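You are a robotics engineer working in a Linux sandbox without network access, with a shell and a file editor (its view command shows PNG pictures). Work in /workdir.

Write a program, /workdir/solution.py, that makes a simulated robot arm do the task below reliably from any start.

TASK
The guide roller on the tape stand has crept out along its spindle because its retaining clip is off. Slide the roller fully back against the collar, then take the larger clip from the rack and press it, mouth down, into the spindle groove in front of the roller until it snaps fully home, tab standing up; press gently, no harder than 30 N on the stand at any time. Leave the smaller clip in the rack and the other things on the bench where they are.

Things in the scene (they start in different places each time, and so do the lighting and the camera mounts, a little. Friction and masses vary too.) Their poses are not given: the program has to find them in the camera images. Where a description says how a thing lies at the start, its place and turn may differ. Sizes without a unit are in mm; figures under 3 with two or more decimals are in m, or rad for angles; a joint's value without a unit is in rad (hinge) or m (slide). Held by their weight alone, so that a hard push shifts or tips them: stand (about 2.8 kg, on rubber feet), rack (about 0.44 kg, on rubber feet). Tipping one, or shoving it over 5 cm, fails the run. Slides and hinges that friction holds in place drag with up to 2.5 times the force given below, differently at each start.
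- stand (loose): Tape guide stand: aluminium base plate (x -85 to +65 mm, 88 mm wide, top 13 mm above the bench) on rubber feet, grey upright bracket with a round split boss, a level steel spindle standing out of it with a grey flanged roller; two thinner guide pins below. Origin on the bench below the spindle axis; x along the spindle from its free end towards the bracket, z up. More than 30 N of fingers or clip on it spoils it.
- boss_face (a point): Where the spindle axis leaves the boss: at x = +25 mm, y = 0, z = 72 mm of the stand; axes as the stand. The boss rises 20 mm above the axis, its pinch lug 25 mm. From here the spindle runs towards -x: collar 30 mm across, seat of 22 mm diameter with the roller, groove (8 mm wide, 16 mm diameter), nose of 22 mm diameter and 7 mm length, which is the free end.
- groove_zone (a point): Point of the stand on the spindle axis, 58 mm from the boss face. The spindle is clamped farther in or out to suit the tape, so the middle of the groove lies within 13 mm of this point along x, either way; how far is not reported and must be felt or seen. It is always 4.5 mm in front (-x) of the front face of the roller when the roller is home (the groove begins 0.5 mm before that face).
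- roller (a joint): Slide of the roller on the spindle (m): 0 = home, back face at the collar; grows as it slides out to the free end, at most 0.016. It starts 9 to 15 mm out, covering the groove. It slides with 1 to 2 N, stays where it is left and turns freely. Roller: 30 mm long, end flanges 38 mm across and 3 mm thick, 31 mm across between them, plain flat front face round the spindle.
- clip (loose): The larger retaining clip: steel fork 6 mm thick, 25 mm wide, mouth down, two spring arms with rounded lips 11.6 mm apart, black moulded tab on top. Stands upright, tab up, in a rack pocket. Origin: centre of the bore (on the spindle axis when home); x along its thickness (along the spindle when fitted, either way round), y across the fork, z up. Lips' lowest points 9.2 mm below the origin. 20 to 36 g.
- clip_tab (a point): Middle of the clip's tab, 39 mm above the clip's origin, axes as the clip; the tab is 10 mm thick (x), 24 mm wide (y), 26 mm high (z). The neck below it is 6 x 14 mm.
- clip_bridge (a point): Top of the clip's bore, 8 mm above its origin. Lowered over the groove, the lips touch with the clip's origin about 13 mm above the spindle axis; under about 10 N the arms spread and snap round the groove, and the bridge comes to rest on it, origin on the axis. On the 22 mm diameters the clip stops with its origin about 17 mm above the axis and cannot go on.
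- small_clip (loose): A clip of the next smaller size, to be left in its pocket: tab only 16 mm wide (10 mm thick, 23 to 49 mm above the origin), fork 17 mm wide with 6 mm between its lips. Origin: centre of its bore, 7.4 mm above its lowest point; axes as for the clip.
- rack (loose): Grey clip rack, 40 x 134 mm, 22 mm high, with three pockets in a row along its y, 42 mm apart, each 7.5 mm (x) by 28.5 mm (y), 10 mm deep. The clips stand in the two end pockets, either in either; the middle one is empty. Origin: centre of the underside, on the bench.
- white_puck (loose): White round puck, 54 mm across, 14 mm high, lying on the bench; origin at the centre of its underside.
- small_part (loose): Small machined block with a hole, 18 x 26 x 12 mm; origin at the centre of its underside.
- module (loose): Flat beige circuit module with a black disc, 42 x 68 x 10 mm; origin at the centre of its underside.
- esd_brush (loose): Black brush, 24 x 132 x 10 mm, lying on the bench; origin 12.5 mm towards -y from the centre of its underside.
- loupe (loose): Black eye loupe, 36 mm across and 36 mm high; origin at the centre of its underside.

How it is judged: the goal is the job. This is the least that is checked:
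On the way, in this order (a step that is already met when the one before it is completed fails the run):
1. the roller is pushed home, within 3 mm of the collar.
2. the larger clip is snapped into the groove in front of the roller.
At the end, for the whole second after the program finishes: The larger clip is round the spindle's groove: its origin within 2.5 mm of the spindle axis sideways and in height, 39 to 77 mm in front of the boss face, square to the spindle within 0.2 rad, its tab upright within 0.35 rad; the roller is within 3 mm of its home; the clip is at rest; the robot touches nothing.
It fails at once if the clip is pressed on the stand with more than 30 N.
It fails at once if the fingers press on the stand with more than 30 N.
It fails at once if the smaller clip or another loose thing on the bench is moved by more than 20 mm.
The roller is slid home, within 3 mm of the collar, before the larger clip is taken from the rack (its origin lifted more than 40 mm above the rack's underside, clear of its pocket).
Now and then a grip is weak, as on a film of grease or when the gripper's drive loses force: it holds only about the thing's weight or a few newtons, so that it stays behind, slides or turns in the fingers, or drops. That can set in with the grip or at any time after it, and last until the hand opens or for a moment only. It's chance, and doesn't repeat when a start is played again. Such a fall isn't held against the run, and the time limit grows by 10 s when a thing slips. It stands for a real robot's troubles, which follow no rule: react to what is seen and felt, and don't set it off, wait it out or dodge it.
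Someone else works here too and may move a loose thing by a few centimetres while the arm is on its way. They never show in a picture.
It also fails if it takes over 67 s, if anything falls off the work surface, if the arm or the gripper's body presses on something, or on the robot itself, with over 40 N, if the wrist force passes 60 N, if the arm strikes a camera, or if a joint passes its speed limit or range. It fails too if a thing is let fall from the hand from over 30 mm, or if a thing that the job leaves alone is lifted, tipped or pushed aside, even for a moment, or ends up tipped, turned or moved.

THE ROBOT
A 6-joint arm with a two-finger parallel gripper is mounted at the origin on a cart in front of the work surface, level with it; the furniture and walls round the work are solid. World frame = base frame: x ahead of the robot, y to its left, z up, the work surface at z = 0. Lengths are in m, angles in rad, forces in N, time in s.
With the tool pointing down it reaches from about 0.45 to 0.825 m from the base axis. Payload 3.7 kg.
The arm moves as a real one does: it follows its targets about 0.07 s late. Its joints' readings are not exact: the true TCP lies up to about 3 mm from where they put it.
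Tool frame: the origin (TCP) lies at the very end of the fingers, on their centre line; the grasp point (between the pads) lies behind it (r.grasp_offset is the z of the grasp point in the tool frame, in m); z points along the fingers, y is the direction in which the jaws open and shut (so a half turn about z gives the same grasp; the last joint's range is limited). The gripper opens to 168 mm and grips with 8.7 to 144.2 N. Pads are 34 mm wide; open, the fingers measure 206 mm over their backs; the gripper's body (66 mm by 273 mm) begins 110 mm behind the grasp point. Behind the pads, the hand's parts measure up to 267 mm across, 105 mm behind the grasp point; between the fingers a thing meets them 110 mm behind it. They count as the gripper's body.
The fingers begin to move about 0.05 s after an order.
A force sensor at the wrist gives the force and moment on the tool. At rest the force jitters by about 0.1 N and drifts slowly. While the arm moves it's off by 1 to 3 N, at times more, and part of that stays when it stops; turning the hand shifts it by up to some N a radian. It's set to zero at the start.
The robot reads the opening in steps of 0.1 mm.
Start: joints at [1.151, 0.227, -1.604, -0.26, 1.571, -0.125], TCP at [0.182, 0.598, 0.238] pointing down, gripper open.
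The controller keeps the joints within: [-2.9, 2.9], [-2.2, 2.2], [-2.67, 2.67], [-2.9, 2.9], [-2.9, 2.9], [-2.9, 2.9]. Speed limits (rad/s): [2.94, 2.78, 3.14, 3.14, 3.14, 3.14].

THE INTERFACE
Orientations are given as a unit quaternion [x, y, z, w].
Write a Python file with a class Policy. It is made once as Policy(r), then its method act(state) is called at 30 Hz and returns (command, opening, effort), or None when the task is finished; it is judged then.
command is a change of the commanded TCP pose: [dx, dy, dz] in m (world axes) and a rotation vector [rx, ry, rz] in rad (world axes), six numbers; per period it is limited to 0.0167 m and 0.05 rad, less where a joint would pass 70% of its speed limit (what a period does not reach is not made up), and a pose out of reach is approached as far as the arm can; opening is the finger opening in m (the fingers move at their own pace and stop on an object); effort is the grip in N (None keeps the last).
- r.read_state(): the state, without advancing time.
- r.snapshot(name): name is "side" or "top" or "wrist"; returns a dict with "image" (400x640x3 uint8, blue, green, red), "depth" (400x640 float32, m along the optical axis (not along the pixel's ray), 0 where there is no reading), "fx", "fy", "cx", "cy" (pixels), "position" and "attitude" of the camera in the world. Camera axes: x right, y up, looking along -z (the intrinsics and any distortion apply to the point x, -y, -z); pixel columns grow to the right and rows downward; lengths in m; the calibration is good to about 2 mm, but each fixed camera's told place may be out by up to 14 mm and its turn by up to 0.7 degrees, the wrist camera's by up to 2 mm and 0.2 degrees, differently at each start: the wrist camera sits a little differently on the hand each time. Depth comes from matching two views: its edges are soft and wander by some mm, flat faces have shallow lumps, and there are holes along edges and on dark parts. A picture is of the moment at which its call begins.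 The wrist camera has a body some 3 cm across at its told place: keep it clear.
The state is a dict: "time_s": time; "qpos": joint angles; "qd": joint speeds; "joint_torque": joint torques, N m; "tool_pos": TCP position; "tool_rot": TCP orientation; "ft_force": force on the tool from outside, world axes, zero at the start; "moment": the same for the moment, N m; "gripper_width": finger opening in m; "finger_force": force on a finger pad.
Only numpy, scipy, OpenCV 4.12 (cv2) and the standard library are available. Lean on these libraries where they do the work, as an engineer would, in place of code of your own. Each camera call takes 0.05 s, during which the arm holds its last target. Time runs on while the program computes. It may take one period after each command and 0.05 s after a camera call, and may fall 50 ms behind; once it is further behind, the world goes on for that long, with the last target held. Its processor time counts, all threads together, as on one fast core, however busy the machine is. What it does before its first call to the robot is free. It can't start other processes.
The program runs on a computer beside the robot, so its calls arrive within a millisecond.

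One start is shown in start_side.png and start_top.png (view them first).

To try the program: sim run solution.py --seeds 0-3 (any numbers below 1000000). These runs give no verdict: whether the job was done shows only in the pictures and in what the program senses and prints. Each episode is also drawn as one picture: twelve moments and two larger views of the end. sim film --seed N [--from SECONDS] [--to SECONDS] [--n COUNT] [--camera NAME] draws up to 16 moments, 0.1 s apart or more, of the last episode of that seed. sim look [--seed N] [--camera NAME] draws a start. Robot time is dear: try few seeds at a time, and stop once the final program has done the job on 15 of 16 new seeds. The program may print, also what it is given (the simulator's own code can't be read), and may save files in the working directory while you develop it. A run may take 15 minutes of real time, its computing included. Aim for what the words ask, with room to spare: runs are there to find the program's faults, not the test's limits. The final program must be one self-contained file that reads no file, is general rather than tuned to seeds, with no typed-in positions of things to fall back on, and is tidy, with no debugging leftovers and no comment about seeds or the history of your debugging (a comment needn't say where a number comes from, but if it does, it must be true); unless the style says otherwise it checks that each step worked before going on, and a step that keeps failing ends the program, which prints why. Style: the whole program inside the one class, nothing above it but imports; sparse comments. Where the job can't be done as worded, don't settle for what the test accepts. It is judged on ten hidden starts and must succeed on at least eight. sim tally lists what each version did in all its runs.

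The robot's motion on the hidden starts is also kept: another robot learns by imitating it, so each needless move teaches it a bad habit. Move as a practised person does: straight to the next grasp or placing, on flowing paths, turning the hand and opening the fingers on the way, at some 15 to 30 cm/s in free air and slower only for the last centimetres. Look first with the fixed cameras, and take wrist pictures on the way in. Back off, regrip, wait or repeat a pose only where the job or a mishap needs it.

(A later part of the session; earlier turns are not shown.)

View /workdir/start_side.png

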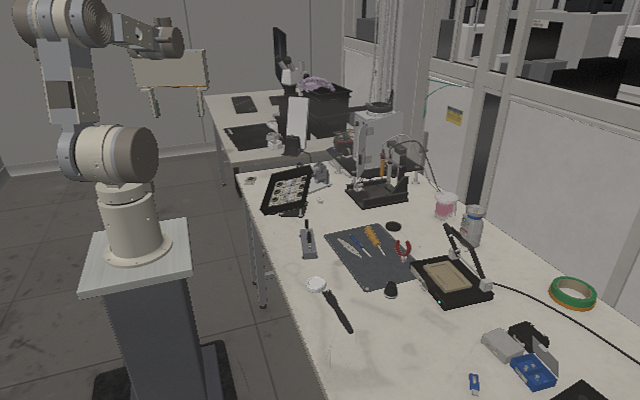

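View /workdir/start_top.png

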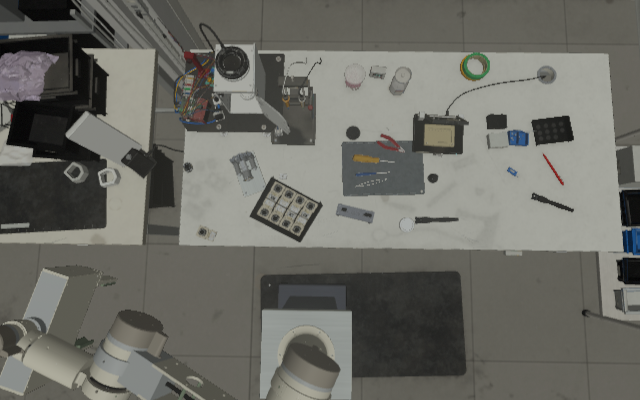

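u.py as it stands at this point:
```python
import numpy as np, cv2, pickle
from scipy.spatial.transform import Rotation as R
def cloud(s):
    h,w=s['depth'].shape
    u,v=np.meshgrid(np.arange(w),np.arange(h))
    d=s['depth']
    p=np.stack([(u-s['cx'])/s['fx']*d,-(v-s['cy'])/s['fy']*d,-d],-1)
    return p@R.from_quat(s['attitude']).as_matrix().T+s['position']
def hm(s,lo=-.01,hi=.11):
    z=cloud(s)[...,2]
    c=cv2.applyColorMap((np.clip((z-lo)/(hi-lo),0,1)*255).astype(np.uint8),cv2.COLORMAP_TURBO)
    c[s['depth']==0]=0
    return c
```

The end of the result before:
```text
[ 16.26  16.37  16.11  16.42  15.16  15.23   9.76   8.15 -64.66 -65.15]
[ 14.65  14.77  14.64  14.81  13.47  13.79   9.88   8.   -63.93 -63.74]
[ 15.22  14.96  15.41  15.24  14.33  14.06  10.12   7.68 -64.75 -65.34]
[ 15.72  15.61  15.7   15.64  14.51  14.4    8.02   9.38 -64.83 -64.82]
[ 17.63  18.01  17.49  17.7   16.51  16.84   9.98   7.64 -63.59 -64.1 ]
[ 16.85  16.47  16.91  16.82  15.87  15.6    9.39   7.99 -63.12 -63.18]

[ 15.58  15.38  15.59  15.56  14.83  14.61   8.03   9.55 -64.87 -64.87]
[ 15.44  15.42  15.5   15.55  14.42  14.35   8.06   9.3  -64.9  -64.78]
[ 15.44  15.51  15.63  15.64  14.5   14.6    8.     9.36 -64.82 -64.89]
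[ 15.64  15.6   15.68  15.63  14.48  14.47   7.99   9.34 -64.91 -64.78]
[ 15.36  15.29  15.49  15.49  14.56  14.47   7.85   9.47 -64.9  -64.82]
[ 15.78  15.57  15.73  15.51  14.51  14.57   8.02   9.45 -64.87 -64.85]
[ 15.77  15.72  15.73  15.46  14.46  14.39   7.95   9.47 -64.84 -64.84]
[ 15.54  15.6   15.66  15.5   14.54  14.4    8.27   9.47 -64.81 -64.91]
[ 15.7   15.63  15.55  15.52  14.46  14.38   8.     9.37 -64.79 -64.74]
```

```bash
cd /workdir; cat > solution.py <<'E'
import cv2
import numpy as np
from scipy.optimize import least_squares
from scipy.spatial.transform import Rotation


class Policy:
    class Failed(Exception):
        pass

    DT = 1 / 30
    UP = np.array([0.0, 0.0, 1.0])
    CELL = 0.004
    LAYERS = (-0.02, 0.007, 0.030, 0.058, 0.105)
    FAST, ACCEL = 0.28, 0.9

    AXIS_Z = 0.072
    TAB_TOP = 0.052
    GRIP_Z = 0.030
    PAD_EDGE = 0.016
    OPENING = 0.028
    EFFORT = 60.0

    def __init__(self, r):
        self.r = r
        self.script = None
        self.opening = self.OPENING
        self.camera_shift = np.zeros(3)
        self.vel, self.spin = np.zeros(3), np.zeros(3)
        self.holding = False
        self.turns = np.radians(np.arange(-180, 180, 10))
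        self.stand_masks = self.make_masks(lambda p: self.stand_distance(p, -0.04), 0.116)
        self.rack_masks = self.make_masks(self.loaded_rack_distance, 0.088)

    def act(self, state):
        self.state = state
        self.tcp = np.array(state["tool_pos"])
        self.force = np.array(state["ft_force"])
        if self.script is None:
            self.pos, self.rot = self.tcp.copy(), Rotation.from_quat(state["tool_rot"])
            self.clock = state["time_s"] - self.DT
            self.script = self.job()
        self.dt = min(max(state["time_s"] - self.clock, self.DT), 2 * self.DT)
        self.clock = state["time_s"]
        try:
            return next(self.script, None)
        except self.Failed as why:
            print("Stopped:", why)
            return None

    # ---- the job

    def job(self):
        self.survey()
        yield from self.push_roller()
        yield from self.take_clip()
        yield from self.fit_clip()

    def push_roller(self):
        hand = lambda: self.down(self.stand[3])
        start = lambda: self.on_stand(self.roller - self.PAD_EDGE - 0.008, 0, self.AXIS_Z - 0.006)
        yield from self.travel(lambda: (start() + self.along(-0.02) + 0.08 * self.UP, hand()), blend=0.04,
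                               look=self.see_stand)
        self.see_stand()
        yield from self.travel(lambda: (start(), hand()), speed=0.15, blend=0.002)
        yield from self.pause(0.15)
        self.log('start', self.tcp - start())
        ahead = self.along(1)
        rest = self.force.copy()
        while True:
            yield self.step(ahead * 0.012)
            push = -(self.force - rest) @ ahead
            if push > 9 or (self.tcp - start()) @ ahead > 0.03:
                break
        yield from self.pause(0.2)
        self.face = self.to_stand(self.tcp)[0] + self.PAD_EDGE
        self.log('face', self.face, self.roller, self.stand)
        here = self.pos.copy()
        yield from self.travel(lambda: (here + self.along(-0.004), hand()), speed=0.05, blend=0.002)
        yield from self.travel(lambda: (here + self.along(-0.012) + 0.10 * self.UP, hand()), blend=0.04)
        self.see_stand()

    def take_clip(self):
        self.opening = 0.034
        hand = lambda: self.down(self.rack[3])
        grip = lambda: self.tab + (self.GRIP_Z - self.TAB_TOP) * self.UP
        yield from self.travel(lambda: (np.r_[grip()[:2], 0.17], hand()), blend=0.03)
        self.see_rack()
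        yield from self.travel(lambda: (grip() + 0.08 * self.UP, hand()), speed=0.15, blend=0.01)
        self.see_rack()
        yield from self.travel(lambda: (grip() + 0.035 * self.UP, hand()), speed=0.15, blend=0.005)
        self.see_rack()
        yield from self.travel(lambda: (grip(), hand()), speed=0.08)
        yield from self.pause(0.1)
        self.log('grip', self.tcp - grip())
        self.opening = 0.0
        yield from self.pause(0.6)
        self.log('width', self.state['gripper_width'])
        self.holding = True
        here = self.pos.copy()
        yield from self.travel(lambda: (here + 0.025 * self.UP, hand()), speed=0.1, blend=0.005)
        yield from self.travel(lambda: (np.r_[here[:2], 0.19], hand()), blend=0.04)
        self.cloud('wrist')

    def fit_clip(self):
        hand = lambda: self.down(self.stand[3])
        home = lambda: self.on_stand(self.face - 0.0045, 0, self.AXIS_Z + self.GRIP_Z)
        yield from self.travel(lambda: (np.r_[home()[:2], 0.19], hand()), blend=0.03)
        self.see_stand()
        yield from self.travel(lambda: (home() + 0.035 * self.UP, hand()), speed=0.15)
        yield from self.pause(0.15)
        self.see_stand()
        self.log('above', self.tcp - home())
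        rest = self.force.copy()
        shift = np.r_[(home() - self.tcp)[:2], 0]
        here = self.pos + shift
        yield from self.travel(lambda: (here, hand()))
        while True:
            yield self.step(-self.UP * 0.012)
            if (self.force - rest)[2] > 18 or (self.tcp - home())[2] < -0.004:
                break
        yield from self.pause(0.2)
        self.log('pressed', self.tcp - home())
        self.opening = 0.034
        self.holding = False
        yield from self.pause(0.4)
        here = self.pos.copy()
        yield from self.travel(lambda: (here + 0.06 * self.UP, hand()), speed=0.15)
        self.cloud('wrist')

    def log(self, *a):
        print(round(self.clock, 2), *[np.round(x * 1000, 1) if not isinstance(x, str) else x for x in a])

    # ---- motion

    def step(self, vel, spin=(0, 0, 0)):
        self.vel, self.spin = np.array(vel, float), np.array(spin, float)
        move = self.limit(self.vel * self.dt, 0.014)
        turn = self.limit(self.spin * self.dt, 0.045)
        self.pos = self.pos + move
        self.rot = Rotation.from_rotvec(turn) * self.rot
        return np.r_[move, turn], self.opening, self.EFFORT

    def pause(self, seconds):
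        for _ in range(round(seconds / self.DT)):
            yield self.step(np.zeros(3))

    def travel(self, goal, speed=FAST, blend=0.0, look=None):
        while True:
            pos, rot = goal()
            gap, turn = pos - self.pos, (rot * self.rot.inv()).as_rotvec()
            far, angle = np.linalg.norm(gap), np.linalg.norm(turn)
            if far < max(blend, 1e-4) and angle < max(3 * blend, 1e-3):
                return
            vel = self.limit(gap / self.dt, min(speed, 0.8 * np.sqrt(2 * self.ACCEL * far)))
            spin = self.limit(turn / self.dt, min(1.2, np.sqrt(4 * angle), 1.6 * angle * speed / max(far, 1e-4)))
            yield self.step(self.vel + self.limit(vel - self.vel, self.ACCEL * self.dt),
                            self.spin + self.limit(spin - self.spin, 4 * self.dt))
            if look and far < 0.15 and self.clock - self.last_picture > 0.4:
                look()

    @staticmethod
    def limit(v, most):
        return v * min(1.0, most / max(np.linalg.norm(v), 1e-12))

    # ---- frames; a pose is (x, y, z, yaw)

    @staticmethod
    def down(yaw):
        return Rotation.from_euler("xz", [np.pi, yaw])

    @staticmethod
    def yawed(yaw):
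        c, s = np.cos(yaw), np.sin(yaw)
        return np.array([[c, -s, 0], [s, c, 0], [0, 0, 1]])

    def local(self, points, pose):
        return (points - pose[:3]) @ self.yawed(pose[3])

    def to_stand(self, points):
        return self.local(points, self.stand)

    def on_stand(self, x, y, z):
        return self.stand[:3] + self.yawed(self.stand[3]) @ [x, y, z]

    def along(self, length):
        return self.yawed(self.stand[3])[:, 0] * length

    # ---- shapes, as signed distances

    @staticmethod
    def join(*sides):
        sides = np.array(sides)
        return np.sqrt((np.maximum(sides, 0) ** 2).sum(0)) + np.minimum(sides.max(0), 0)

    def stand_distance(self, p, roller):
        x, y, z = p[:, 0] * 1000, np.abs(p[:, 1]) * 1000, p[:, 2] * 1000
        face = roller * 1000
        span = lambda a, b: np.abs(x - (a + b) / 2) - (b - a) / 2
        radius, pin = np.hypot(y, z - 72), np.hypot(y - 29, z - 38.5)
        return np.min([
            z,
            self.join(span(-85, 65), y - 44, z - 13),
            self.join(span(37, 49), y - 40, z - 74),
            self.join(span(37, 49), y - 25, z - 88),
            self.join(span(28, 43), y - 13, np.abs(z - 90) - 7),
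            self.join(span(49, 62), np.abs(y - 25.5) - 2, z - 52),
            self.join(span(25, 49), radius - 20),
            self.join(span(-5, 37), pin - 8.5),
            self.join(span(face, 55), radius - 11),
            self.join(span(face, face + 30), radius - 15.5),
            self.join(np.abs(np.abs(x - face - 15) - 13.5) - 1.5, radius - 19),
        ], axis=0) / 1000

    def rack_distance(self, p):
        x, y, z = np.abs(p[:, 0]), np.abs(p[:, 1]), p[:, 2]
        return np.minimum(z, self.join(x - 0.020, y - 0.067, z - 0.022))

    def loaded_rack_distance(self, p):
        x, y, z = np.abs(p[:, 0]), np.abs(p[:, 1]), p[:, 2]
        return np.minimum(self.rack_distance(p), self.join(x - 0.005, np.abs(y - 0.042) - 0.010, z - 0.071))

    # ---- vision

    def cloud(self, name):
        shot = self.r.snapshot(name)
        self.last_picture = self.clock
        self.image = shot["image"]
        v, u = np.nonzero(shot["depth"])
        d = shot["depth"][v, u]
        rays = np.c_[(u - shot["cx"]) / shot["fx"] * d, (shot["cy"] - v) / shot["fy"] * d, -d]
        self.pixels = (v, u)
        points = rays @ Rotation.from_quat(shot["attitude"]).as_matrix().T + shot["position"]
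        if name == "wrist":
            state = self.r.read_state() if False else self.state
            self.tool = Rotation.from_quat(state["tool_rot"]).as_matrix()
            points += self.tool @ self.camera_shift
        return points

    def in_hand(self, points):
        return (points - self.tcp) @ self.tool

    def scene(self, centre, reach):
        points = self.cloud("wrist")
        points = points[(np.abs(points[:, 0] - centre[0]) < reach) & (np.abs(points[:, 1] - centre[1]) < reach)]
        x, y, z = self.in_hand(points).T
        clip = self.holding & (np.abs(x) < 0.012) & (np.abs(y) < 0.018) & (z < 0.05)
        return points[(z > 0.004) & ~clip]

    def calibrate_wrist(self):
        x, y, z = self.in_hand(self.cloud("wrist")).T
        out = np.abs(y) - self.state["gripper_width"] / 2
        side = (np.abs(x - 0.017) < 0.005) & (np.abs(out - 0.014) < 0.0025) & (np.abs(z + 0.025) < 0.017)
        inner = (np.abs(out - 0.009) < 0.004) & (np.abs(x - 0.006) < 0.006) & (np.abs(z + 0.081) < 0.009)
        ledge = (np.abs(z + 0.065) < 0.005) & (np.abs(out - 0.006) < 0.0015) & (np.abs(x - 0.008) < 0.004)
        both = lambda value, mask: (np.median(value[mask & (y > 0)]) + np.median(value[mask & (y < 0)])) / 2
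        self.camera_shift = np.nan_to_num([0.017 - both(x, side), -both(y, inner), -0.0645 - both(z, ledge)])
        self.log('cam', self.camera_shift)

    def make_masks(self, distance, reach):
        grid = np.arange(-reach, reach + 1e-6, self.CELL)
        x, y = np.meshgrid(grid, grid, indexing="ij")
        height = np.zeros(x.shape, np.float32)
        for z in np.arange(0.002, 0.1, 0.002):
            height[distance(np.c_[x.ravel(), y.ravel(), np.full(x.size, z)]).reshape(x.shape) <= 0] = z
        body = (height > 0).astype(np.uint8)
        near = cv2.dilate(body, np.ones((7, 7), np.uint8))
        layer = np.digitize(height, self.LAYERS) - 1
        mask = np.zeros(x.shape + (4,), np.float32)
        for k in range(4):
            own = (layer == k) & (near > 0)
            if own.any():
                mask[own, k] = 1 / np.sqrt(own.sum())
        mask /= mask.sum()
        mid = (len(grid) - 1) / 2
        return [cv2.warpAffine(mask, cv2.getRotationMatrix2D((mid, mid), np.degrees(a), 1), x.shape)
                for a in self.turns]

    def height_map(self, points, low, high):
        shape = np.ceil((np.array(high) - low) / self.CELL).astype(int)
        cell = np.round((points[:, :2] - low) / self.CELL).astype(int)
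        keep = (cell[:, 0] >= 0) & (cell[:, 1] >= 0) & (cell[:, 0] < shape[0]) & (cell[:, 1] < shape[1])
        height = np.full(shape[0] * shape[1], -1.0)
        np.maximum.at(height, cell[keep, 0] * shape[1] + cell[keep, 1], points[keep, 2])
        return height.reshape(shape)

    def match(self, points, masks, low, high, yaw, spread):
        layer = np.digitize(self.height_map(points, low, high), self.LAYERS) - 1
        layers = (layer[..., None] == np.arange(4)).astype(np.float32)
        best = (-1.0, None)
        for turn, mask in zip(self.turns, masks):
            off = (turn - yaw + np.pi) % (2 * np.pi) - np.pi
            if abs(off) <= spread:
                _, score, _, (j, i) = cv2.minMaxLoc(cv2.matchTemplate(layers, mask, cv2.TM_CCORR))
                if score > best[0]:
                    best = score, np.r_[low + (np.array([i, j]) + len(mask) // 2) * self.CELL, 0, yaw + off]
        return best

    @staticmethod
    def thin(points, count):
        return points[np.linspace(0, len(points) - 1, min(count, len(points))).astype(int)]

    @staticmethod
    def refine(residual, guess, scale):
        return least_squares(residual, guess, loss="cauchy", f_scale=scale, x_scale="jac", max_nfev=10,
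                             ftol=1e-3).x

    def fit_stand(self, points, pose, noise):
        p = self.local(points, pose)
        near = (np.abs(p[:, 0] + 0.01) < 0.085) & (np.abs(p[:, 1]) < 0.054) & (p[:, 2] < 0.105)
        spindle = p[near & (np.abs(p[:, 1]) < 0.012) & (p[:, 2] > 0.07) & (p[:, 0] < 0.02)]
        faces = np.arange(-0.058, -0.012, 0.002)
        body = np.abs(np.hypot(spindle[:, 1], spindle[:, 2] - self.AXIS_Z) - 0.018) < 0.0045
        roller = max(faces, key=lambda f: np.sum(body & (np.abs(spindle[:, 0] - f - 0.015) < 0.015)))
        points = np.r_[self.thin(points[near & (p[:, 2] > 0.025)], 900), self.thin(points[near & (p[:, 2] <= 0.025)], 500)]
        residual = lambda v: self.stand_distance(self.local(points, v), v[4])
        fit = self.refine(residual, np.r_[pose, roller], noise)
        return fit[:4], fit[4], np.mean(np.abs(residual(fit)) < 2 * noise)

    def fit_rack(self, points, pose, noise):
        p = self.local(points, pose)
        points = self.thin(points[(np.abs(p[:, 0]) < 0.03) & (np.abs(p[:, 1]) < 0.077) & (p[:, 2] < 0.028)], 2500)
        return self.refine(lambda v: self.rack_distance(self.local(points, v)), pose, noise)

    def survey(self):
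        self.calibrate_wrist()
        points = self.cloud("top")
        shade = self.image[self.pixels].mean(1)
        keep = (np.hypot(points[:, 0], points[:, 1]) < 0.95) & (points[:, 0] > 0.25) & (points[:, 2] > -0.05)
        points, shade = points[keep], shade[keep]
        flat = self.thin(points[points[:, 2] < 0.04], 2000)
        plane = self.refine(lambda v: flat[:, :2] @ v[:2] + v[2] - flat[:, 2], [0, 0, np.median(flat[:, 2])], 0.002)
        points[:, 2] -= points[:, :2] @ plane[:2] + plane[2]
        low, high = np.array([0.25, -0.8]), np.array([0.95, 0.8])
        s1, pose = self.match(points, self.stand_masks, low, high, 0, np.pi)
        self.stand, self.roller, q = self.fit_stand(points, pose, 0.003)
        s2, pose = self.match(points, self.rack_masks, low, high, 0, np.pi / 2 + 0.01)
        self.rack = self.fit_rack(points, pose, 0.003)
        self.stand[2] = self.rack[2] = 0
        p = self.local(points, self.rack)
        pocket = (np.abs(p[:, 0]) < 0.014) & (np.abs(np.abs(p[:, 1]) - 0.042) < 0.02)
        dark = np.maximum(np.median(shade[pocket]) - shade, 0) * pocket
        self.end = np.sign(dark @ np.sign(p[:, 1]))
        self.tab = self.rack[:3] + self.yawed(self.rack[3]) @ [0, 0.042 * self.end, 0.073]
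        self.log('survey', s1, s2, q, self.stand, self.roller, self.rack, dark[p[:, 1] > 0].sum() / 1000, dark[p[:, 1] < 0].sum() / 1000)

    def see_stand(self):
        points = self.scene(self.stand, 0.18)
        score, pose = self.match(points[::2], self.stand_masks, self.stand[:2] - 0.18, self.stand[:2] + 0.18, self.stand[3], 0.5)
        pose, roller, q = self.fit_stand(points, pose, 0.001)
        self.log('stand', score, q, pose, roller, 'tcp', self.tcp)
        if score > 0.4 and q > 0.6:
            self.stand, self.roller = pose, roller

    def see_rack(self):
        points = self.scene(self.rack, 0.16)
        score, pose = self.match(points[::2], self.rack_masks, self.rack[:2] - 0.16, self.rack[:2] + 0.16, self.rack[3], 0.5)
        pose = self.fit_rack(points, pose, 0.001)
        p = self.local(points, pose)
        tabs = []
        for end in (1, -1):
            q = p[(np.abs(p[:, 0]) < 0.014) & (np.abs(p[:, 1] - 0.042 * end) < 0.02) & (np.abs(p[:, 2] - 0.07) < 0.01)]
            if len(q) > 30:
                top = np.percentile(q[:, 2], 70)
                q = q[np.abs(q[:, 2] - top) < 0.003]
                lo, hi = np.percentile(q[:, :2], [2, 98], axis=0)
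                tabs.append((hi[1] - lo[1], np.r_[(lo + hi) / 2, top], hi[0] - lo[0]))
        self.log('rack', score, pose, *[x for t in tabs for x in t], 'tcp', self.tcp)
        if score > 0.4 and len(tabs) == 2:
            self.rack = pose
            self.tab = pose[:3] + self.yawed(pose[3]) @ max(tabs, key=lambda t: t[0])[1]
E
cat > wrap.txt <<'E'


import pickle as _pk, time as _tm
class _R:
    def __init__(s,r,o): s.r=r;s.o=o
    def __getattr__(s,n): return getattr(s.r,n)
    def snapshot(s,n):
        d=s.r.snapshot(n); s.o._shots.append(dict(d,name=n,st=s.o.state)); return d
_Base=Policy
class Policy(_Base):
    def __init__(s,r):
        s._shots=[];s._log=[]
        super().__init__(_R(r,s))
    def act(s,st):
        t=_tm.process_time()
        c=super().act(st)
        s._log.append(dict(st,cmd=s.pos.copy(),cpu=_tm.process_time()-t,open=s.opening))
        if c is None:
            key='%d'%round(abs([x for x in s._shots if x['name']=='top'][0]['position'][0])*1e5)
            _pk.dump(dict(shots=s._shots,log=s._log,stand=s.stand,rack=s.rack),open('/workdir/d/r%s.pkl'%key,'wb'));print('saved',key)
        return c
E
cat > off.py <<'E'
from u import *
import solution,time,sys
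np.set_printoptions(suppress=True,linewidth=200)
class Rb:
    def snapshot(s,n): return s.d[n]
r=Rb();p=solution.Policy(r)
for i in range(6):
    r.d=pickle.load(open(f'd/s{i}.pkl','rb'));p.state=r.d['st'];p.tcp=p.state['tool_pos'];p.clock=0;p.camera_shift=np.zeros(3)
    t=time.process_time();p.survey();print(time.process_time()-t)
    if i==3: keep=p.stand,p.rack,p.camera_shift
p.stand,p.rack,p.camera_shift=keep
for k,d in enumerate(pickle.load(open('d/w1.pkl','rb'))):
    r.d={'wrist':d};p.state=d['st'];p.tcp=p.state['tool_pos']
    t=time.process_time();p.see_stand() if k<6 else p.see_rack();print(time.process_time()-t)
E
OMP_NUM_THREADS=1 OPENBLAS_NUM_THREADS=1 python3 off.py
```

```text
0 cam [ 0.7 -0.8  0.4]
0 survey 656.7 782.8 915.7 [565.8 325.5   0.  292.2] -45.5 [ 453.2 -113.4    0.   -25.3] 1876.0 1424.8
0.7902162270000002
0 cam [ 2.3 -0.9 -0.7]
0 survey 662.4 739.2 910.4 [632.8 307.2   0.    1.4] -30.6 [ 469.5 -140.2    0.  -633.6] 1243.7 1843.3
0.7552763309999999
0 cam [ 1.9 -1.2  0.5]
0 survey 679.1 776.3 897.1 [629.7 262.8   0.  187.2] -50.2 [ 533.7 -144.3    0.  -173.9] 1976.3 1614.5
0.7594597749999998
0 cam [1.3 0.7 0.3]
0 survey 654.0 757.3 903.8 [545.4 286.5   0.  485.8] -32.3 [ 453.7 -218.8    0.  -698.4] 1421.3 2203.0
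0.7625144129999999
0 cam [-0.8 -1.2 -0.7]
0 survey 621.3 718.4 893.5 [611.2 247.    0.  270.4] -28.1 [ 522.4 -124.8    0.  -607.3] 1126.0 1581.0
0.769101172
0 cam [ 0.4 -0.7 -1.4]
0 survey 651.4 726.5 917.6 [596.8 297.1   0.  165.3] -52.1 [ 479.2 -176.8    0.   226.1] 1245.7 1972.0
0.7747156019999997
0 stand 349.3 830.7 [549.4 267.2  -1.5 496.6] -28.9 tcp [449.8 400.7 220.9]
0.06328670800000058
0 stand 552.3 854.3 [551.  268.2  -0.9 481.6] -30.5 tcp [590.3 300.9 181.6]
0.048910124999999915
0 stand 502.5 888.6 [551.1 268.   -0.8 484.9] -31.3 tcp [590.1 300.4 120.7]
0.05028279800000046
0 stand 544.7 862.9 [550.9 268.1  -1.2 476.1] -31.1 tcp [570.4 300.4 121.1]
0.049760146999999755
0 stand 583.0 835.0 [550.9 268.2  -1.3 477.7] -30.7 tcp [549.9 300.6 120.8]
0.05403041200000036
0 stand 704.1 849.3 [550.8 268.1  -1.2 476.6] -31.2 tcp [550.3 300.4 201. ]
0.05124977899999994
0 rack 574.2 [ 459.6 -234.4   -1.6 -704.2] 14.1 [-3.  43.2 68.7] 5.7 6.2 [ -0.2 -33.1  72.3] 8.6 tcp [ 470.3 -129.   201. ]
0.03825304999999979
0 rack 437.9 [ 494.4 -193.8   -1.3 -711.2] tcp [ 455.1 -164.7  121.1]
0.0394989610000005
0 rack 810.2 [ 459.5 -234.5   -1.5 -708.8] 13.4 [ 0.8 42.3 68.5] 8.8 22.0 [  1.1 -41.8  73.2] 8.7 tcp [ 455.4 -164.6  121.3]
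0.0372925559999997
```

```bash
cd /workdir; cat > go.sh <<'E'
cat solution.py wrap.txt > dev.py; sim run dev.py --seeds $1
E
sed -i 's/^import cv2$/import cv2/' solution.py; sed -i 's/^import pickle as _pk, time as _tm/import pickle as _pk, time as _tm\nnp.set_printoptions(suppress=True,linewidth=200)/' wrap.txt; sh go.sh 1
```

```text
seed 1: ran (18.84 s, 0.59 s of it while the program computed)
  peaks (forces smoothed over 0.04 s; joint_speed as a share of its limit): {'wrist_N': 26.14, 'joint_speed': 0.33}
  printed:
    0.0 cam [1.4 0.7 0.4]
    0.0 survey 650.2 753.1 891.1 [545.8 286.6   0.  453.7] -32.0 [ 453.6 -220.     0.  -692.8] 1066.7 2089.0
    1.96 stand 676.9 848.6 [551.6 268.4  -2.2 483.1] -32.2 tcp [377.9 369.5 177.9]
    2.38 stand 753.3 854.3 [551.6 268.6  -1.8 485.2] -32.2 tcp [443.2 287.  158.2]
    2.49 stand 767.2 854.3 [551.3 268.7  -1.7 481.2] -32.1 tcp [456.5 268.  152.7]
    3.34 start [-2.2 -0.  -1.7]
    5.28 face -20.2 -32.1 [551.3 268.7  -1.7 481.2]
    5.71 stand 685.8 855.0 [551.5 268.9  -1.3 476.7] -20.6 tcp [507.3 247.1 108.1]
    7.62 rack 807.6 [ 459.7 -234.2   -1.5 -710.2] 14.3 [ 0.7 41.7 68.5] 7.8 22.2 [  1.3 -41.7  73.1] 8.6 tcp [ 434.1 -208.4  171.8]
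    8.01 rack 735.6 [ 459.7 -234.    -1.2 -703. ] 13.7 [ 1.3 41.6 68.5] 8.6 19.8 [  1.  -42.4  73. ] 7.8 tcp [ 433.4 -257.3  145.1]
    8.39 rack 620.3 [ 460.1 -234.2   -1.1 -706.3] 14.1 [ 0.6 41.  68.7] 8.8 21.4 [  1.  -42.7  73.2] 8.5 tcp [ 434.  -265.    94.7]
    9.01 grip [ 0.1  1.4 -0. ]
    9.61 width 23.5
    12.26 stand 756.5 855.0 [551.2 269.   -1.4 475.7] -20.2 tcp [522.  214.7 192.9]
    13.01 stand 583.3 845.0 [550.9 268.2  -1.4 482.5] -19.2 tcp [529.4 257.2 136.4]
    13.01 above [ 0.5  0.5 35.7]
    16.49 pressed [2.3 1.8 0.6]
    saved 38825
seed 1 drawn, picture: /workdir/pics/film_8_1.png
1 run
```

```bash
cd /workdir; cat > tr.py <<'E'
from u import *
import sys
np.set_printoptions(suppress=True,precision=1,linewidth=200,sign=' ',floatmode='fixed')
D=pickle.load(open(f'd/r{sys.argv[1]}.pkl','rb'));S=D['stand'];Rz=R.from_euler('z',S[3]).inv()
a=list(map(float,sys.argv[2:]))
for t0,t1,k in zip(a[::3],a[1::3],a[2::3]):
  for l in [l for l in D['log'] if t0<=l['time_s']<=t1][::int(k)]:
    print('%.2f'%l['time_s'],Rz.apply(l['cmd']-S[:3])*1000,Rz.apply(l['tool_pos']-S[:3])*1000,Rz.apply(l['ft_force']),'w %.1f ff %.0f'%(l['gripper_width']*1000,l['finger_force']))
  print()
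E
python3 tr.py 38825 2.9 5.6 2 8.9 10.2 2 12.9 17.3 2
python3 - <<'E'
from u import *
D=pickle.load(open('d/r38825.pkl','rb'))
z=lambda im:cv2.resize(im[110:310,230:430],None,fx=3,fy=3,interpolation=cv2.INTER_CUBIC)
s=D['shots'][-6:]
cv2.imwrite('a.png',np.vstack([np.hstack([z(x['image']) for x in s[:3]]),np.hstack([z(x['image']) for x in s[3:]])]))
E
```

View /workdir/a.png

View /workdir/pics/film_8_1.png

```text
2.91 [-63.9   1.7  98.5] [-66.6   1.9 114.8] [-0.9  0.0 -0.2] w 28.0 ff 0
2.98 [-61.4   1.3  88.8] [-64.4   2.1 104.7] [-1.3  0.7 -0.3] w 28.0 ff 0
3.04 [-59.0   0.9  79.2] [-61.9   2.0  94.9] [-0.9 -0.1 -0.2] w 28.0 ff 0
3.11 [-57.1   0.6  71.7] [-59.4   1.7  85.3] [-0.3 -0.4 -0.0] w 28.0 ff 0
3.17 [-55.8   0.4  66.9] [-57.6   1.4  75.8] [ 0.1 -0.2 -0.7] w 28.0 ff 0
3.24 [-55.8   0.4  66.9] [-57.1   1.3  67.8] [ 0.4  0.4 -2.4] w 28.0 ff 0
3.31 [-55.8   0.4  66.9] [-57.6   1.4  63.9] [-0.7  0.5 -3.4] w 28.0 ff 0
3.38 [-55.0   0.4  66.9] [-56.9   1.3  65.0] [-0.8  0.3 -1.0] w 28.0 ff 0
3.44 [-54.2   0.4  66.9] [-55.5   1.0  67.6] [-0.9  0.1  0.7] w 28.0 ff 0
3.51 [-53.4   0.4  66.9] [-53.7   0.8  69.5] [-0.6  0.4  0.3] w 28.0 ff 0
3.58 [-52.6   0.4  66.9] [-52.3   0.6  70.4] [-0.2  0.0  0.4] w 28.0 ff 0
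3.64 [-51.8   0.4  66.9] [-51.6   0.6  70.0] [-0.2  0.0 -0.2] w 28.0 ff 0
3.71 [-51.0   0.4  66.9] [-51.2   0.6  69.2] [-0.5  0.2 -0.4] w 28.0 ff 0
3.77 [-50.2   0.4  66.9] [-50.7   0.7  68.5] [-0.4  0.3 -0.2] w 28.0 ff 0
3.84 [-49.4   0.4  66.9] [-50.1   0.7  68.1] [-0.6  0.3 -0.2] w 28.0 ff 0
3.91 [-48.6   0.4  66.9] [-49.4   0.7  68.0] [-0.8  0.4  0.1] w 28.0 ff 0
3.98 [-47.8   0.4  66.9] [-48.6   0.7  67.9] [-0.7  0.4 -0.2] w 28.0 ff 0
4.04 [-47.0   0.4  66.9] [-47.7   0.7  68.0] [-0.6  0.5  0.0] w 28.0 ff 0
4.11 [-46.2   0.4  66.9] [-47.2   0.8  67.7] [-3.0 -0.2  0.1] w 28.0 ff 1
4.17 [-45.4   0.4  66.9] [-46.5   0.8  67.6] [-3.4 -0.4  0.3] w 28.0 ff 1
4.24 [-44.6   0.4  66.9] [-45.7   0.7  67.6] [-3.3 -0.2 -0.0] w 28.0 ff 1
4.31 [-43.8   0.4  66.9] [-44.8   0.7  67.6] [-3.2 -0.5 -0.0] w 28.0 ff 1
4.38 [-43.0   0.4  66.9] [-44.0   0.7  67.7] [-3.2 -0.3  0.2] w 28.0 ff 1
4.44 [-42.2   0.4  66.9] [-43.1   0.7  67.7] [-3.5 -0.5  0.0] w 28.0 ff 1
4.51 [-41.4   0.4  66.9] [-42.3   0.7  67.8] [-3.3 -0.4 -0.1] w 28.0 ff 1
4.58 [-40.6   0.4  66.9] [-41.5   0.7  67.8] [-3.1 -0.6  0.1] w 28.0 ff 1
4.64 [-39.8   0.4  66.9] [-40.7   0.7  67.8] [-3.2 -0.7  0.1] w 28.0 ff 1
4.71 [-39.0   0.4  66.9] [-39.8   0.7  67.8] [-3.4 -0.8 -0.2] w 28.0 ff 1
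4.78 [-38.2   0.4  66.9] [-39.0   0.7  67.8] [-3.3 -0.4  0.1] w 28.0 ff 1
4.84 [-37.4   0.4  66.9] [-38.2   0.7  67.8] [-3.2 -0.5 -0.1] w 28.0 ff 1
4.91 [-36.6   0.4  66.9] [-37.4   0.7  67.8] [-3.4 -0.5 -0.1] w 28.0 ff 1
4.97 [-35.8   0.4  66.9] [-36.6   0.7  67.8] [-3.4 -0.8  0.1] w 28.0 ff 1
5.04 [-35.0   0.4  66.9] [-35.9   0.6  67.8] [-8.1 -0.5  1.8] w 28.0 ff 4
5.11 [-35.0   0.4  66.9] [-35.7   0.6  67.3] [-16.3   0.2   8.8] w 28.0 ff 8
5.17 [-35.0   0.4  66.9] [-35.6   0.5  67.1] [-21.9   0.8  15.0] w 28.0 ff 11
5.24 [-35.0   0.4  66.9] [-35.6   0.5  67.1] [-22.1   1.0  15.2] w 28.0 ff 11
5.31 [-37.7   0.4  66.9] [-35.6   0.5  67.1] [-22.0   0.9  15.3] w 28.0 ff 11
5.38 [-40.8   0.4  69.9] [-36.2   0.6  67.0] [-0.9 -0.9 -0.8] w 28.0 ff 1
5.44 [-43.3   0.4  76.9] [-38.7   1.2  67.5] [ 0.5  0.1 -1.5] w 28.0 ff 0
5.51 [-45.3   0.4  87.8] [-42.9   1.6  70.9] [-0.8  0.2 -3.0] w 28.0 ff 0
5.58 [-46.5   0.4 102.7] [-45.9   1.6  79.4] [ 0.3 -0.3 -1.5] w 28.0 ff 0

8.91 [-352.8 -419.7   51.4] [-351.0 -420.2   57.3] [-1.1  0.6 -0.5] w 34.0 ff 0
8.97 [-352.8 -419.7   51.4] [-351.7 -419.1   52.7] [-1.1  0.9 -2.0] w 34.0 ff 0
9.04 [-352.8 -419.7   51.4] [-352.2 -418.4   51.2] [-1.0  1.3 -1.5] w 34.0 ff 0
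9.11 [-352.8 -419.7   51.4] [-352.1 -419.1   52.1] [-0.8  0.5  0.1] w 30.6 ff 0
9.18 [-352.8 -419.7   51.4] [-352.0 -419.7   53.1] [-0.2  0.8  0.2] w 23.5 ff 60
9.24 [-352.8 -419.7   51.4] [-352.0 -419.9   53.5] [-0.6  1.0  0.0] w 23.5 ff 60
9.31 [-352.8 -419.7   51.4] [-352.0 -419.9   53.6] [-0.7  1.1 -0.3] w 23.5 ff 60
9.38 [-352.8 -419.7   51.4] [-352.0 -420.0   53.6] [-0.9  0.7 -0.1] w 23.5 ff 60
9.44 [-352.8 -419.7   51.4] [-352.1 -420.0   53.6] [-0.8  1.0 -0.2] w 23.5 ff 60
9.51 [-352.8 -419.7   51.4] [-352.1 -420.0   53.6] [-0.7  0.9 -0.3] w 23.5 ff 60
9.57 [-352.8 -419.7   51.4] [-352.1 -420.0   53.6] [-0.7  0.9 -0.1] w 23.5 ff 60
9.64 [-352.8 -419.7   54.4] [-352.1 -420.0   53.6] [-0.6  0.8 -0.4] w 23.5 ff 60
9.71 [-352.8 -419.7   60.8] [-352.4 -419.3   53.8] [-0.3  0.4 -0.9] w 23.5 ff 60
9.78 [-352.8 -419.7   67.5] [-353.1 -417.5   56.0] [-0.8 -0.1 -3.1] w 23.5 ff 60
9.84 [-352.8 -419.7   73.5] [-353.1 -417.7   62.9] [-0.8  0.8 -0.7] w 23.5 ff 60
9.91 [-352.8 -419.7   81.9] [-352.6 -419.0   71.5] [-0.7  0.6  0.4] w 23.5 ff 60
9.97 [-352.8 -419.7   94.3] [-352.4 -419.3   79.1] [-0.6  0.6 -0.8] w 23.5 ff 60
10.04 [-352.8 -419.7  110.7] [-353.0 -418.0   87.3] [-0.1  0.4 -2.6] w 23.5 ff 60
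10.11 [-352.8 -419.7  129.3] [-353.4 -417.0  100.0] [-0.6  1.1 -2.9] w 23.5 ff 60
10.18 [-352.8 -419.7  146.5] [-353.2 -417.3  118.2] [-0.5  1.6 -1.5] w 23.5 ff 60

12.91 [-24.0   0.7 137.0] [-24.6  -0.2 137.0] [-0.3  0.1 -2.3] w 23.5 ff 60
12.97 [-24.0   0.7 137.0] [-24.3   0.1 137.3] [-0.3 -0.1 -0.5] w 23.5 ff 60
13.09 [-24.6   0.5 137.0] [-23.7   0.4 138.6] [-0.2  0.5 -0.1] w 23.5 ff 60
13.16 [-24.6   0.5 136.2] [-23.5   0.4 139.2] [-0.8  0.3  0.0] w 23.5 ff 60
13.22 [-24.6   0.5 135.4] [-23.2   0.4 139.5] [-0.5  0.0 -0.0] w 23.5 ff 60
13.29 [-24.6   0.5 134.6] [-23.2   0.4 138.9] [-0.3  0.3  0.3] w 23.5 ff 60
13.36 [-24.6   0.5 133.8] [-23.5   0.5 137.7] [-0.3  0.0  0.1] w 23.5 ff 60
13.43 [-24.6   0.5 133.0] [-23.8   0.6 136.1] [-0.4 -0.0 -0.4] w 23.5 ff 60
13.49 [-24.6   0.5 132.2] [-24.1   0.7 134.7] [-0.7  0.2 -0.2] w 23.5 ff 60
13.56 [-24.6   0.5 131.4] [-24.2   0.8 133.6] [-0.4  0.1 -0.0] w 23.5 ff 60
13.62 [-24.6   0.5 130.6] [-24.2   0.8 132.7] [-0.2  0.0 -0.1] w 23.5 ff 60
13.69 [-24.6   0.5 129.8] [-24.2   0.8 131.9] [-0.4  0.0 -0.2] w 23.5 ff 60
13.76 [-24.6   0.5 129.0] [-24.2   0.8 131.1] [-0.4  0.2  0.0] w 23.5 ff 60
13.82 [-24.6   0.5 128.2] [-24.2   0.8 130.3] [-0.3  0.1 -0.5] w 23.5 ff 60
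13.89 [-24.6   0.5 127.4] [-24.2   0.8 129.5] [-0.4 -0.0 -0.3] w 23.5 ff 60
13.96 [-24.6   0.5 126.6] [-24.2   0.8 128.7] [-0.5  0.4 -0.1] w 23.5 ff 60
14.03 [-24.6   0.5 125.8] [-24.2   0.8 127.8] [-0.4 -0.1 -0.2] w 23.5 ff 60
14.09 [-24.6   0.5 125.0] [-24.2   0.8 127.0] [-0.4  0.2  0.1] w 23.5 ff 60
14.16 [-24.6   0.5 124.2] [-24.2   0.9 126.2] [-0.3  0.3  0.2] w 23.5 ff 60
14.22 [-24.6   0.5 123.3] [-24.2   0.8 125.4] [-0.4  0.2  0.2] w 23.5 ff 60
14.29 [-24.6   0.5 122.5] [-24.2   0.9 124.6] [-0.3  0.4  0.2] w 23.5 ff 60
14.36 [-24.6   0.5 121.7] [-24.2   0.9 123.8] [-0.7  0.2  0.1] w 23.5 ff 60
14.43 [-24.6   0.5 120.9] [-24.2   0.8 123.0] [-0.4  0.1 -0.2] w 23.5 ff 60
14.49 [-24.6   0.5 120.1] [-24.2   0.8 122.2] [-0.4  0.3 -0.1] w 23.5 ff 60
14.56 [-24.6   0.5 119.3] [-24.2   0.9 121.4] [-0.4  0.4 -0.2] w 23.5 ff 60
14.62 [-24.6   0.5 118.5] [-24.2   0.8 120.6] [-0.3  0.3 -0.1] w 23.5 ff 60
14.69 [-24.6   0.5 117.7] [-24.2   0.8 119.8] [-0.2  0.0 -0.2] w 23.5 ff 60
14.76 [-24.6   0.5 116.9] [-24.2   0.8 119.1] [ 0.1  0.3 -0.1] w 23.5 ff 60
14.82 [-24.6   0.5 116.1] [-24.2   0.8 118.3] [-0.1 -0.1  0.2] w 23.5 ff 60
14.89 [-24.6   0.5 115.3] [-24.2   0.8 117.5] [ 0.1  0.1 -0.0] w 23.5 ff 60
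14.96 [-24.6   0.5 114.5] [-24.2   0.8 116.7] [ 0.0  0.1 -0.1] w 23.5 ff 60
15.03 [-24.6   0.5 113.7] [-24.1   0.8 115.9] [-0.6 -1.5  2.2] w 23.5 ff 60
15.09 [-24.6   0.5 112.9] [-23.8   0.8 115.5] [-1.0 -0.6  5.6] w 23.5 ff 60
15.16 [-24.6   0.5 112.1] [-23.6   0.7 115.0] [-0.8 -0.3  6.8] w 23.5 ff 60
15.22 [-24.6   0.5 111.3] [-23.4   0.7 114.4] [-0.8 -0.2  7.5] w 23.5 ff 60
15.29 [-24.6   0.5 110.5] [-23.3   0.7 113.7] [-0.2  0.2  6.7] w 23.5 ff 60
15.36 [-24.6   0.5 109.7] [-23.3   0.7 112.9] [-0.3 -0.1  6.5] w 23.5 ff 60
15.43 [-24.6   0.5 108.9] [-23.4   0.7 112.0] [-0.2 -0.6  6.1] w 23.5 ff 60
15.49 [-24.6   0.5 108.1] [-23.6   0.7 111.0] [-0.2 -0.6  4.4] w 23.5 ff 60
15.56 [-24.6   0.5 107.3] [-23.8   0.8 109.9] [-0.4 -0.8  2.8] w 23.5 ff 60
15.62 [-24.6   0.5 106.5] [-24.2   0.8 108.7] [ 0.2 -1.0  0.3] w 23.5 ff 60
15.69 [-24.6   0.5 105.7] [-24.4   0.8 107.6] [ 1.5 -1.2 -0.9] w 23.5 ff 60
15.76 [-24.6   0.5 104.9] [-24.4   0.9 106.7] [ 1.7 -1.2 -1.7] w 23.5 ff 60
15.82 [-24.6   0.5 104.1] [-24.4   0.9 105.9] [ 2.0 -1.1 -2.1] w 23.5 ff 60
15.89 [-24.6   0.5 103.3] [-24.4   0.9 105.2] [ 1.9 -1.2 -2.2] w 23.5 ff 60
15.96 [-24.6   0.5 102.5] [-24.4   0.9 104.4] [ 1.7 -1.2 -1.8] w 23.5 ff 60
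16.02 [-24.6   0.5 101.7] [-24.3   0.8 103.7] [ 1.4 -1.8 -1.2] w 23.5 ff 60
16.09 [-24.6   0.5 100.9] [-24.1   0.8 103.1] [-1.5 -1.6  5.2] w 23.5 ff 60
16.16 [-24.6   0.5 100.1] [-23.6   0.7 103.0] [-2.8 -0.3 10.7] w 23.5 ff 60
16.23 [-24.6   0.5  99.3] [-23.0   0.6 102.8] [-4.2  0.5 15.2] w 23.5 ff 60
16.29 [-24.6   0.5  98.9] [-22.5   0.6 102.7] [-4.2  0.8 19.5] w 23.5 ff 60
16.36 [-24.6   0.5  98.9] [-22.0   0.5 102.6] [-5.0  0.9 23.3] w 23.5 ff 60
16.43 [-24.6   0.5  98.9] [-21.8   0.5 102.6] [-5.9  0.8 24.2] w 23.5 ff 60
16.49 [-24.6   0.5  98.9] [-21.8   0.5 102.6] [-5.9  1.1 24.6] w 23.5 ff 60
16.56 [-24.6   0.5  98.9] [-21.9   0.5 102.5] [ 1.7 -1.3  5.9] w 24.2 ff 0
16.62 [-24.6   0.5  98.9] [-23.3   0.8 101.0] [-0.8  0.1 -0.6] w 30.3 ff 0
16.69 [-24.6   0.5  98.9] [-24.1   0.9  99.9] [-0.6 -0.0 -0.1] w 33.1 ff 0
16.76 [-24.6   0.5  98.9] [-24.3   0.9  99.6] [-0.6  0.1  0.1] w 33.8 ff 0
16.82 [-24.6   0.5  98.9] [-24.4   0.9  99.6] [-0.6  0.1  0.1] w 33.9 ff 0
16.89 [-24.6   0.5  99.9] [-24.4   0.9  99.5] [-0.3  0.1  0.1] w 34.0 ff 0
16.96 [-24.6   0.5 104.9] [-24.8   1.0  99.3] [ 0.5 -0.2  0.7] w 34.0 ff 0
17.02 [-24.6   0.5 114.0] [-26.6   1.3  99.5] [-0.7  0.2 -2.6] w 34.0 ff 0
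17.09 [-24.6   0.5 124.0] [-27.7   1.5 104.7] [-0.9  0.3 -3.5] w 34.0 ff 0
17.16 [-24.6   0.5 134.0] [-27.0   1.4 115.3] [ 0.1  0.5 -1.2] w 34.0 ff 0
17.23 [-24.6   0.5 144.0] [-25.6   1.1 127.8] [-0.1  0.2 -0.6] w 34.0 ff 0
17.29 [-24.6   0.5 152.0] [-24.9   1.0 139.3] [-0.3 -0.3  0.3] w 34.0 ff 0
```

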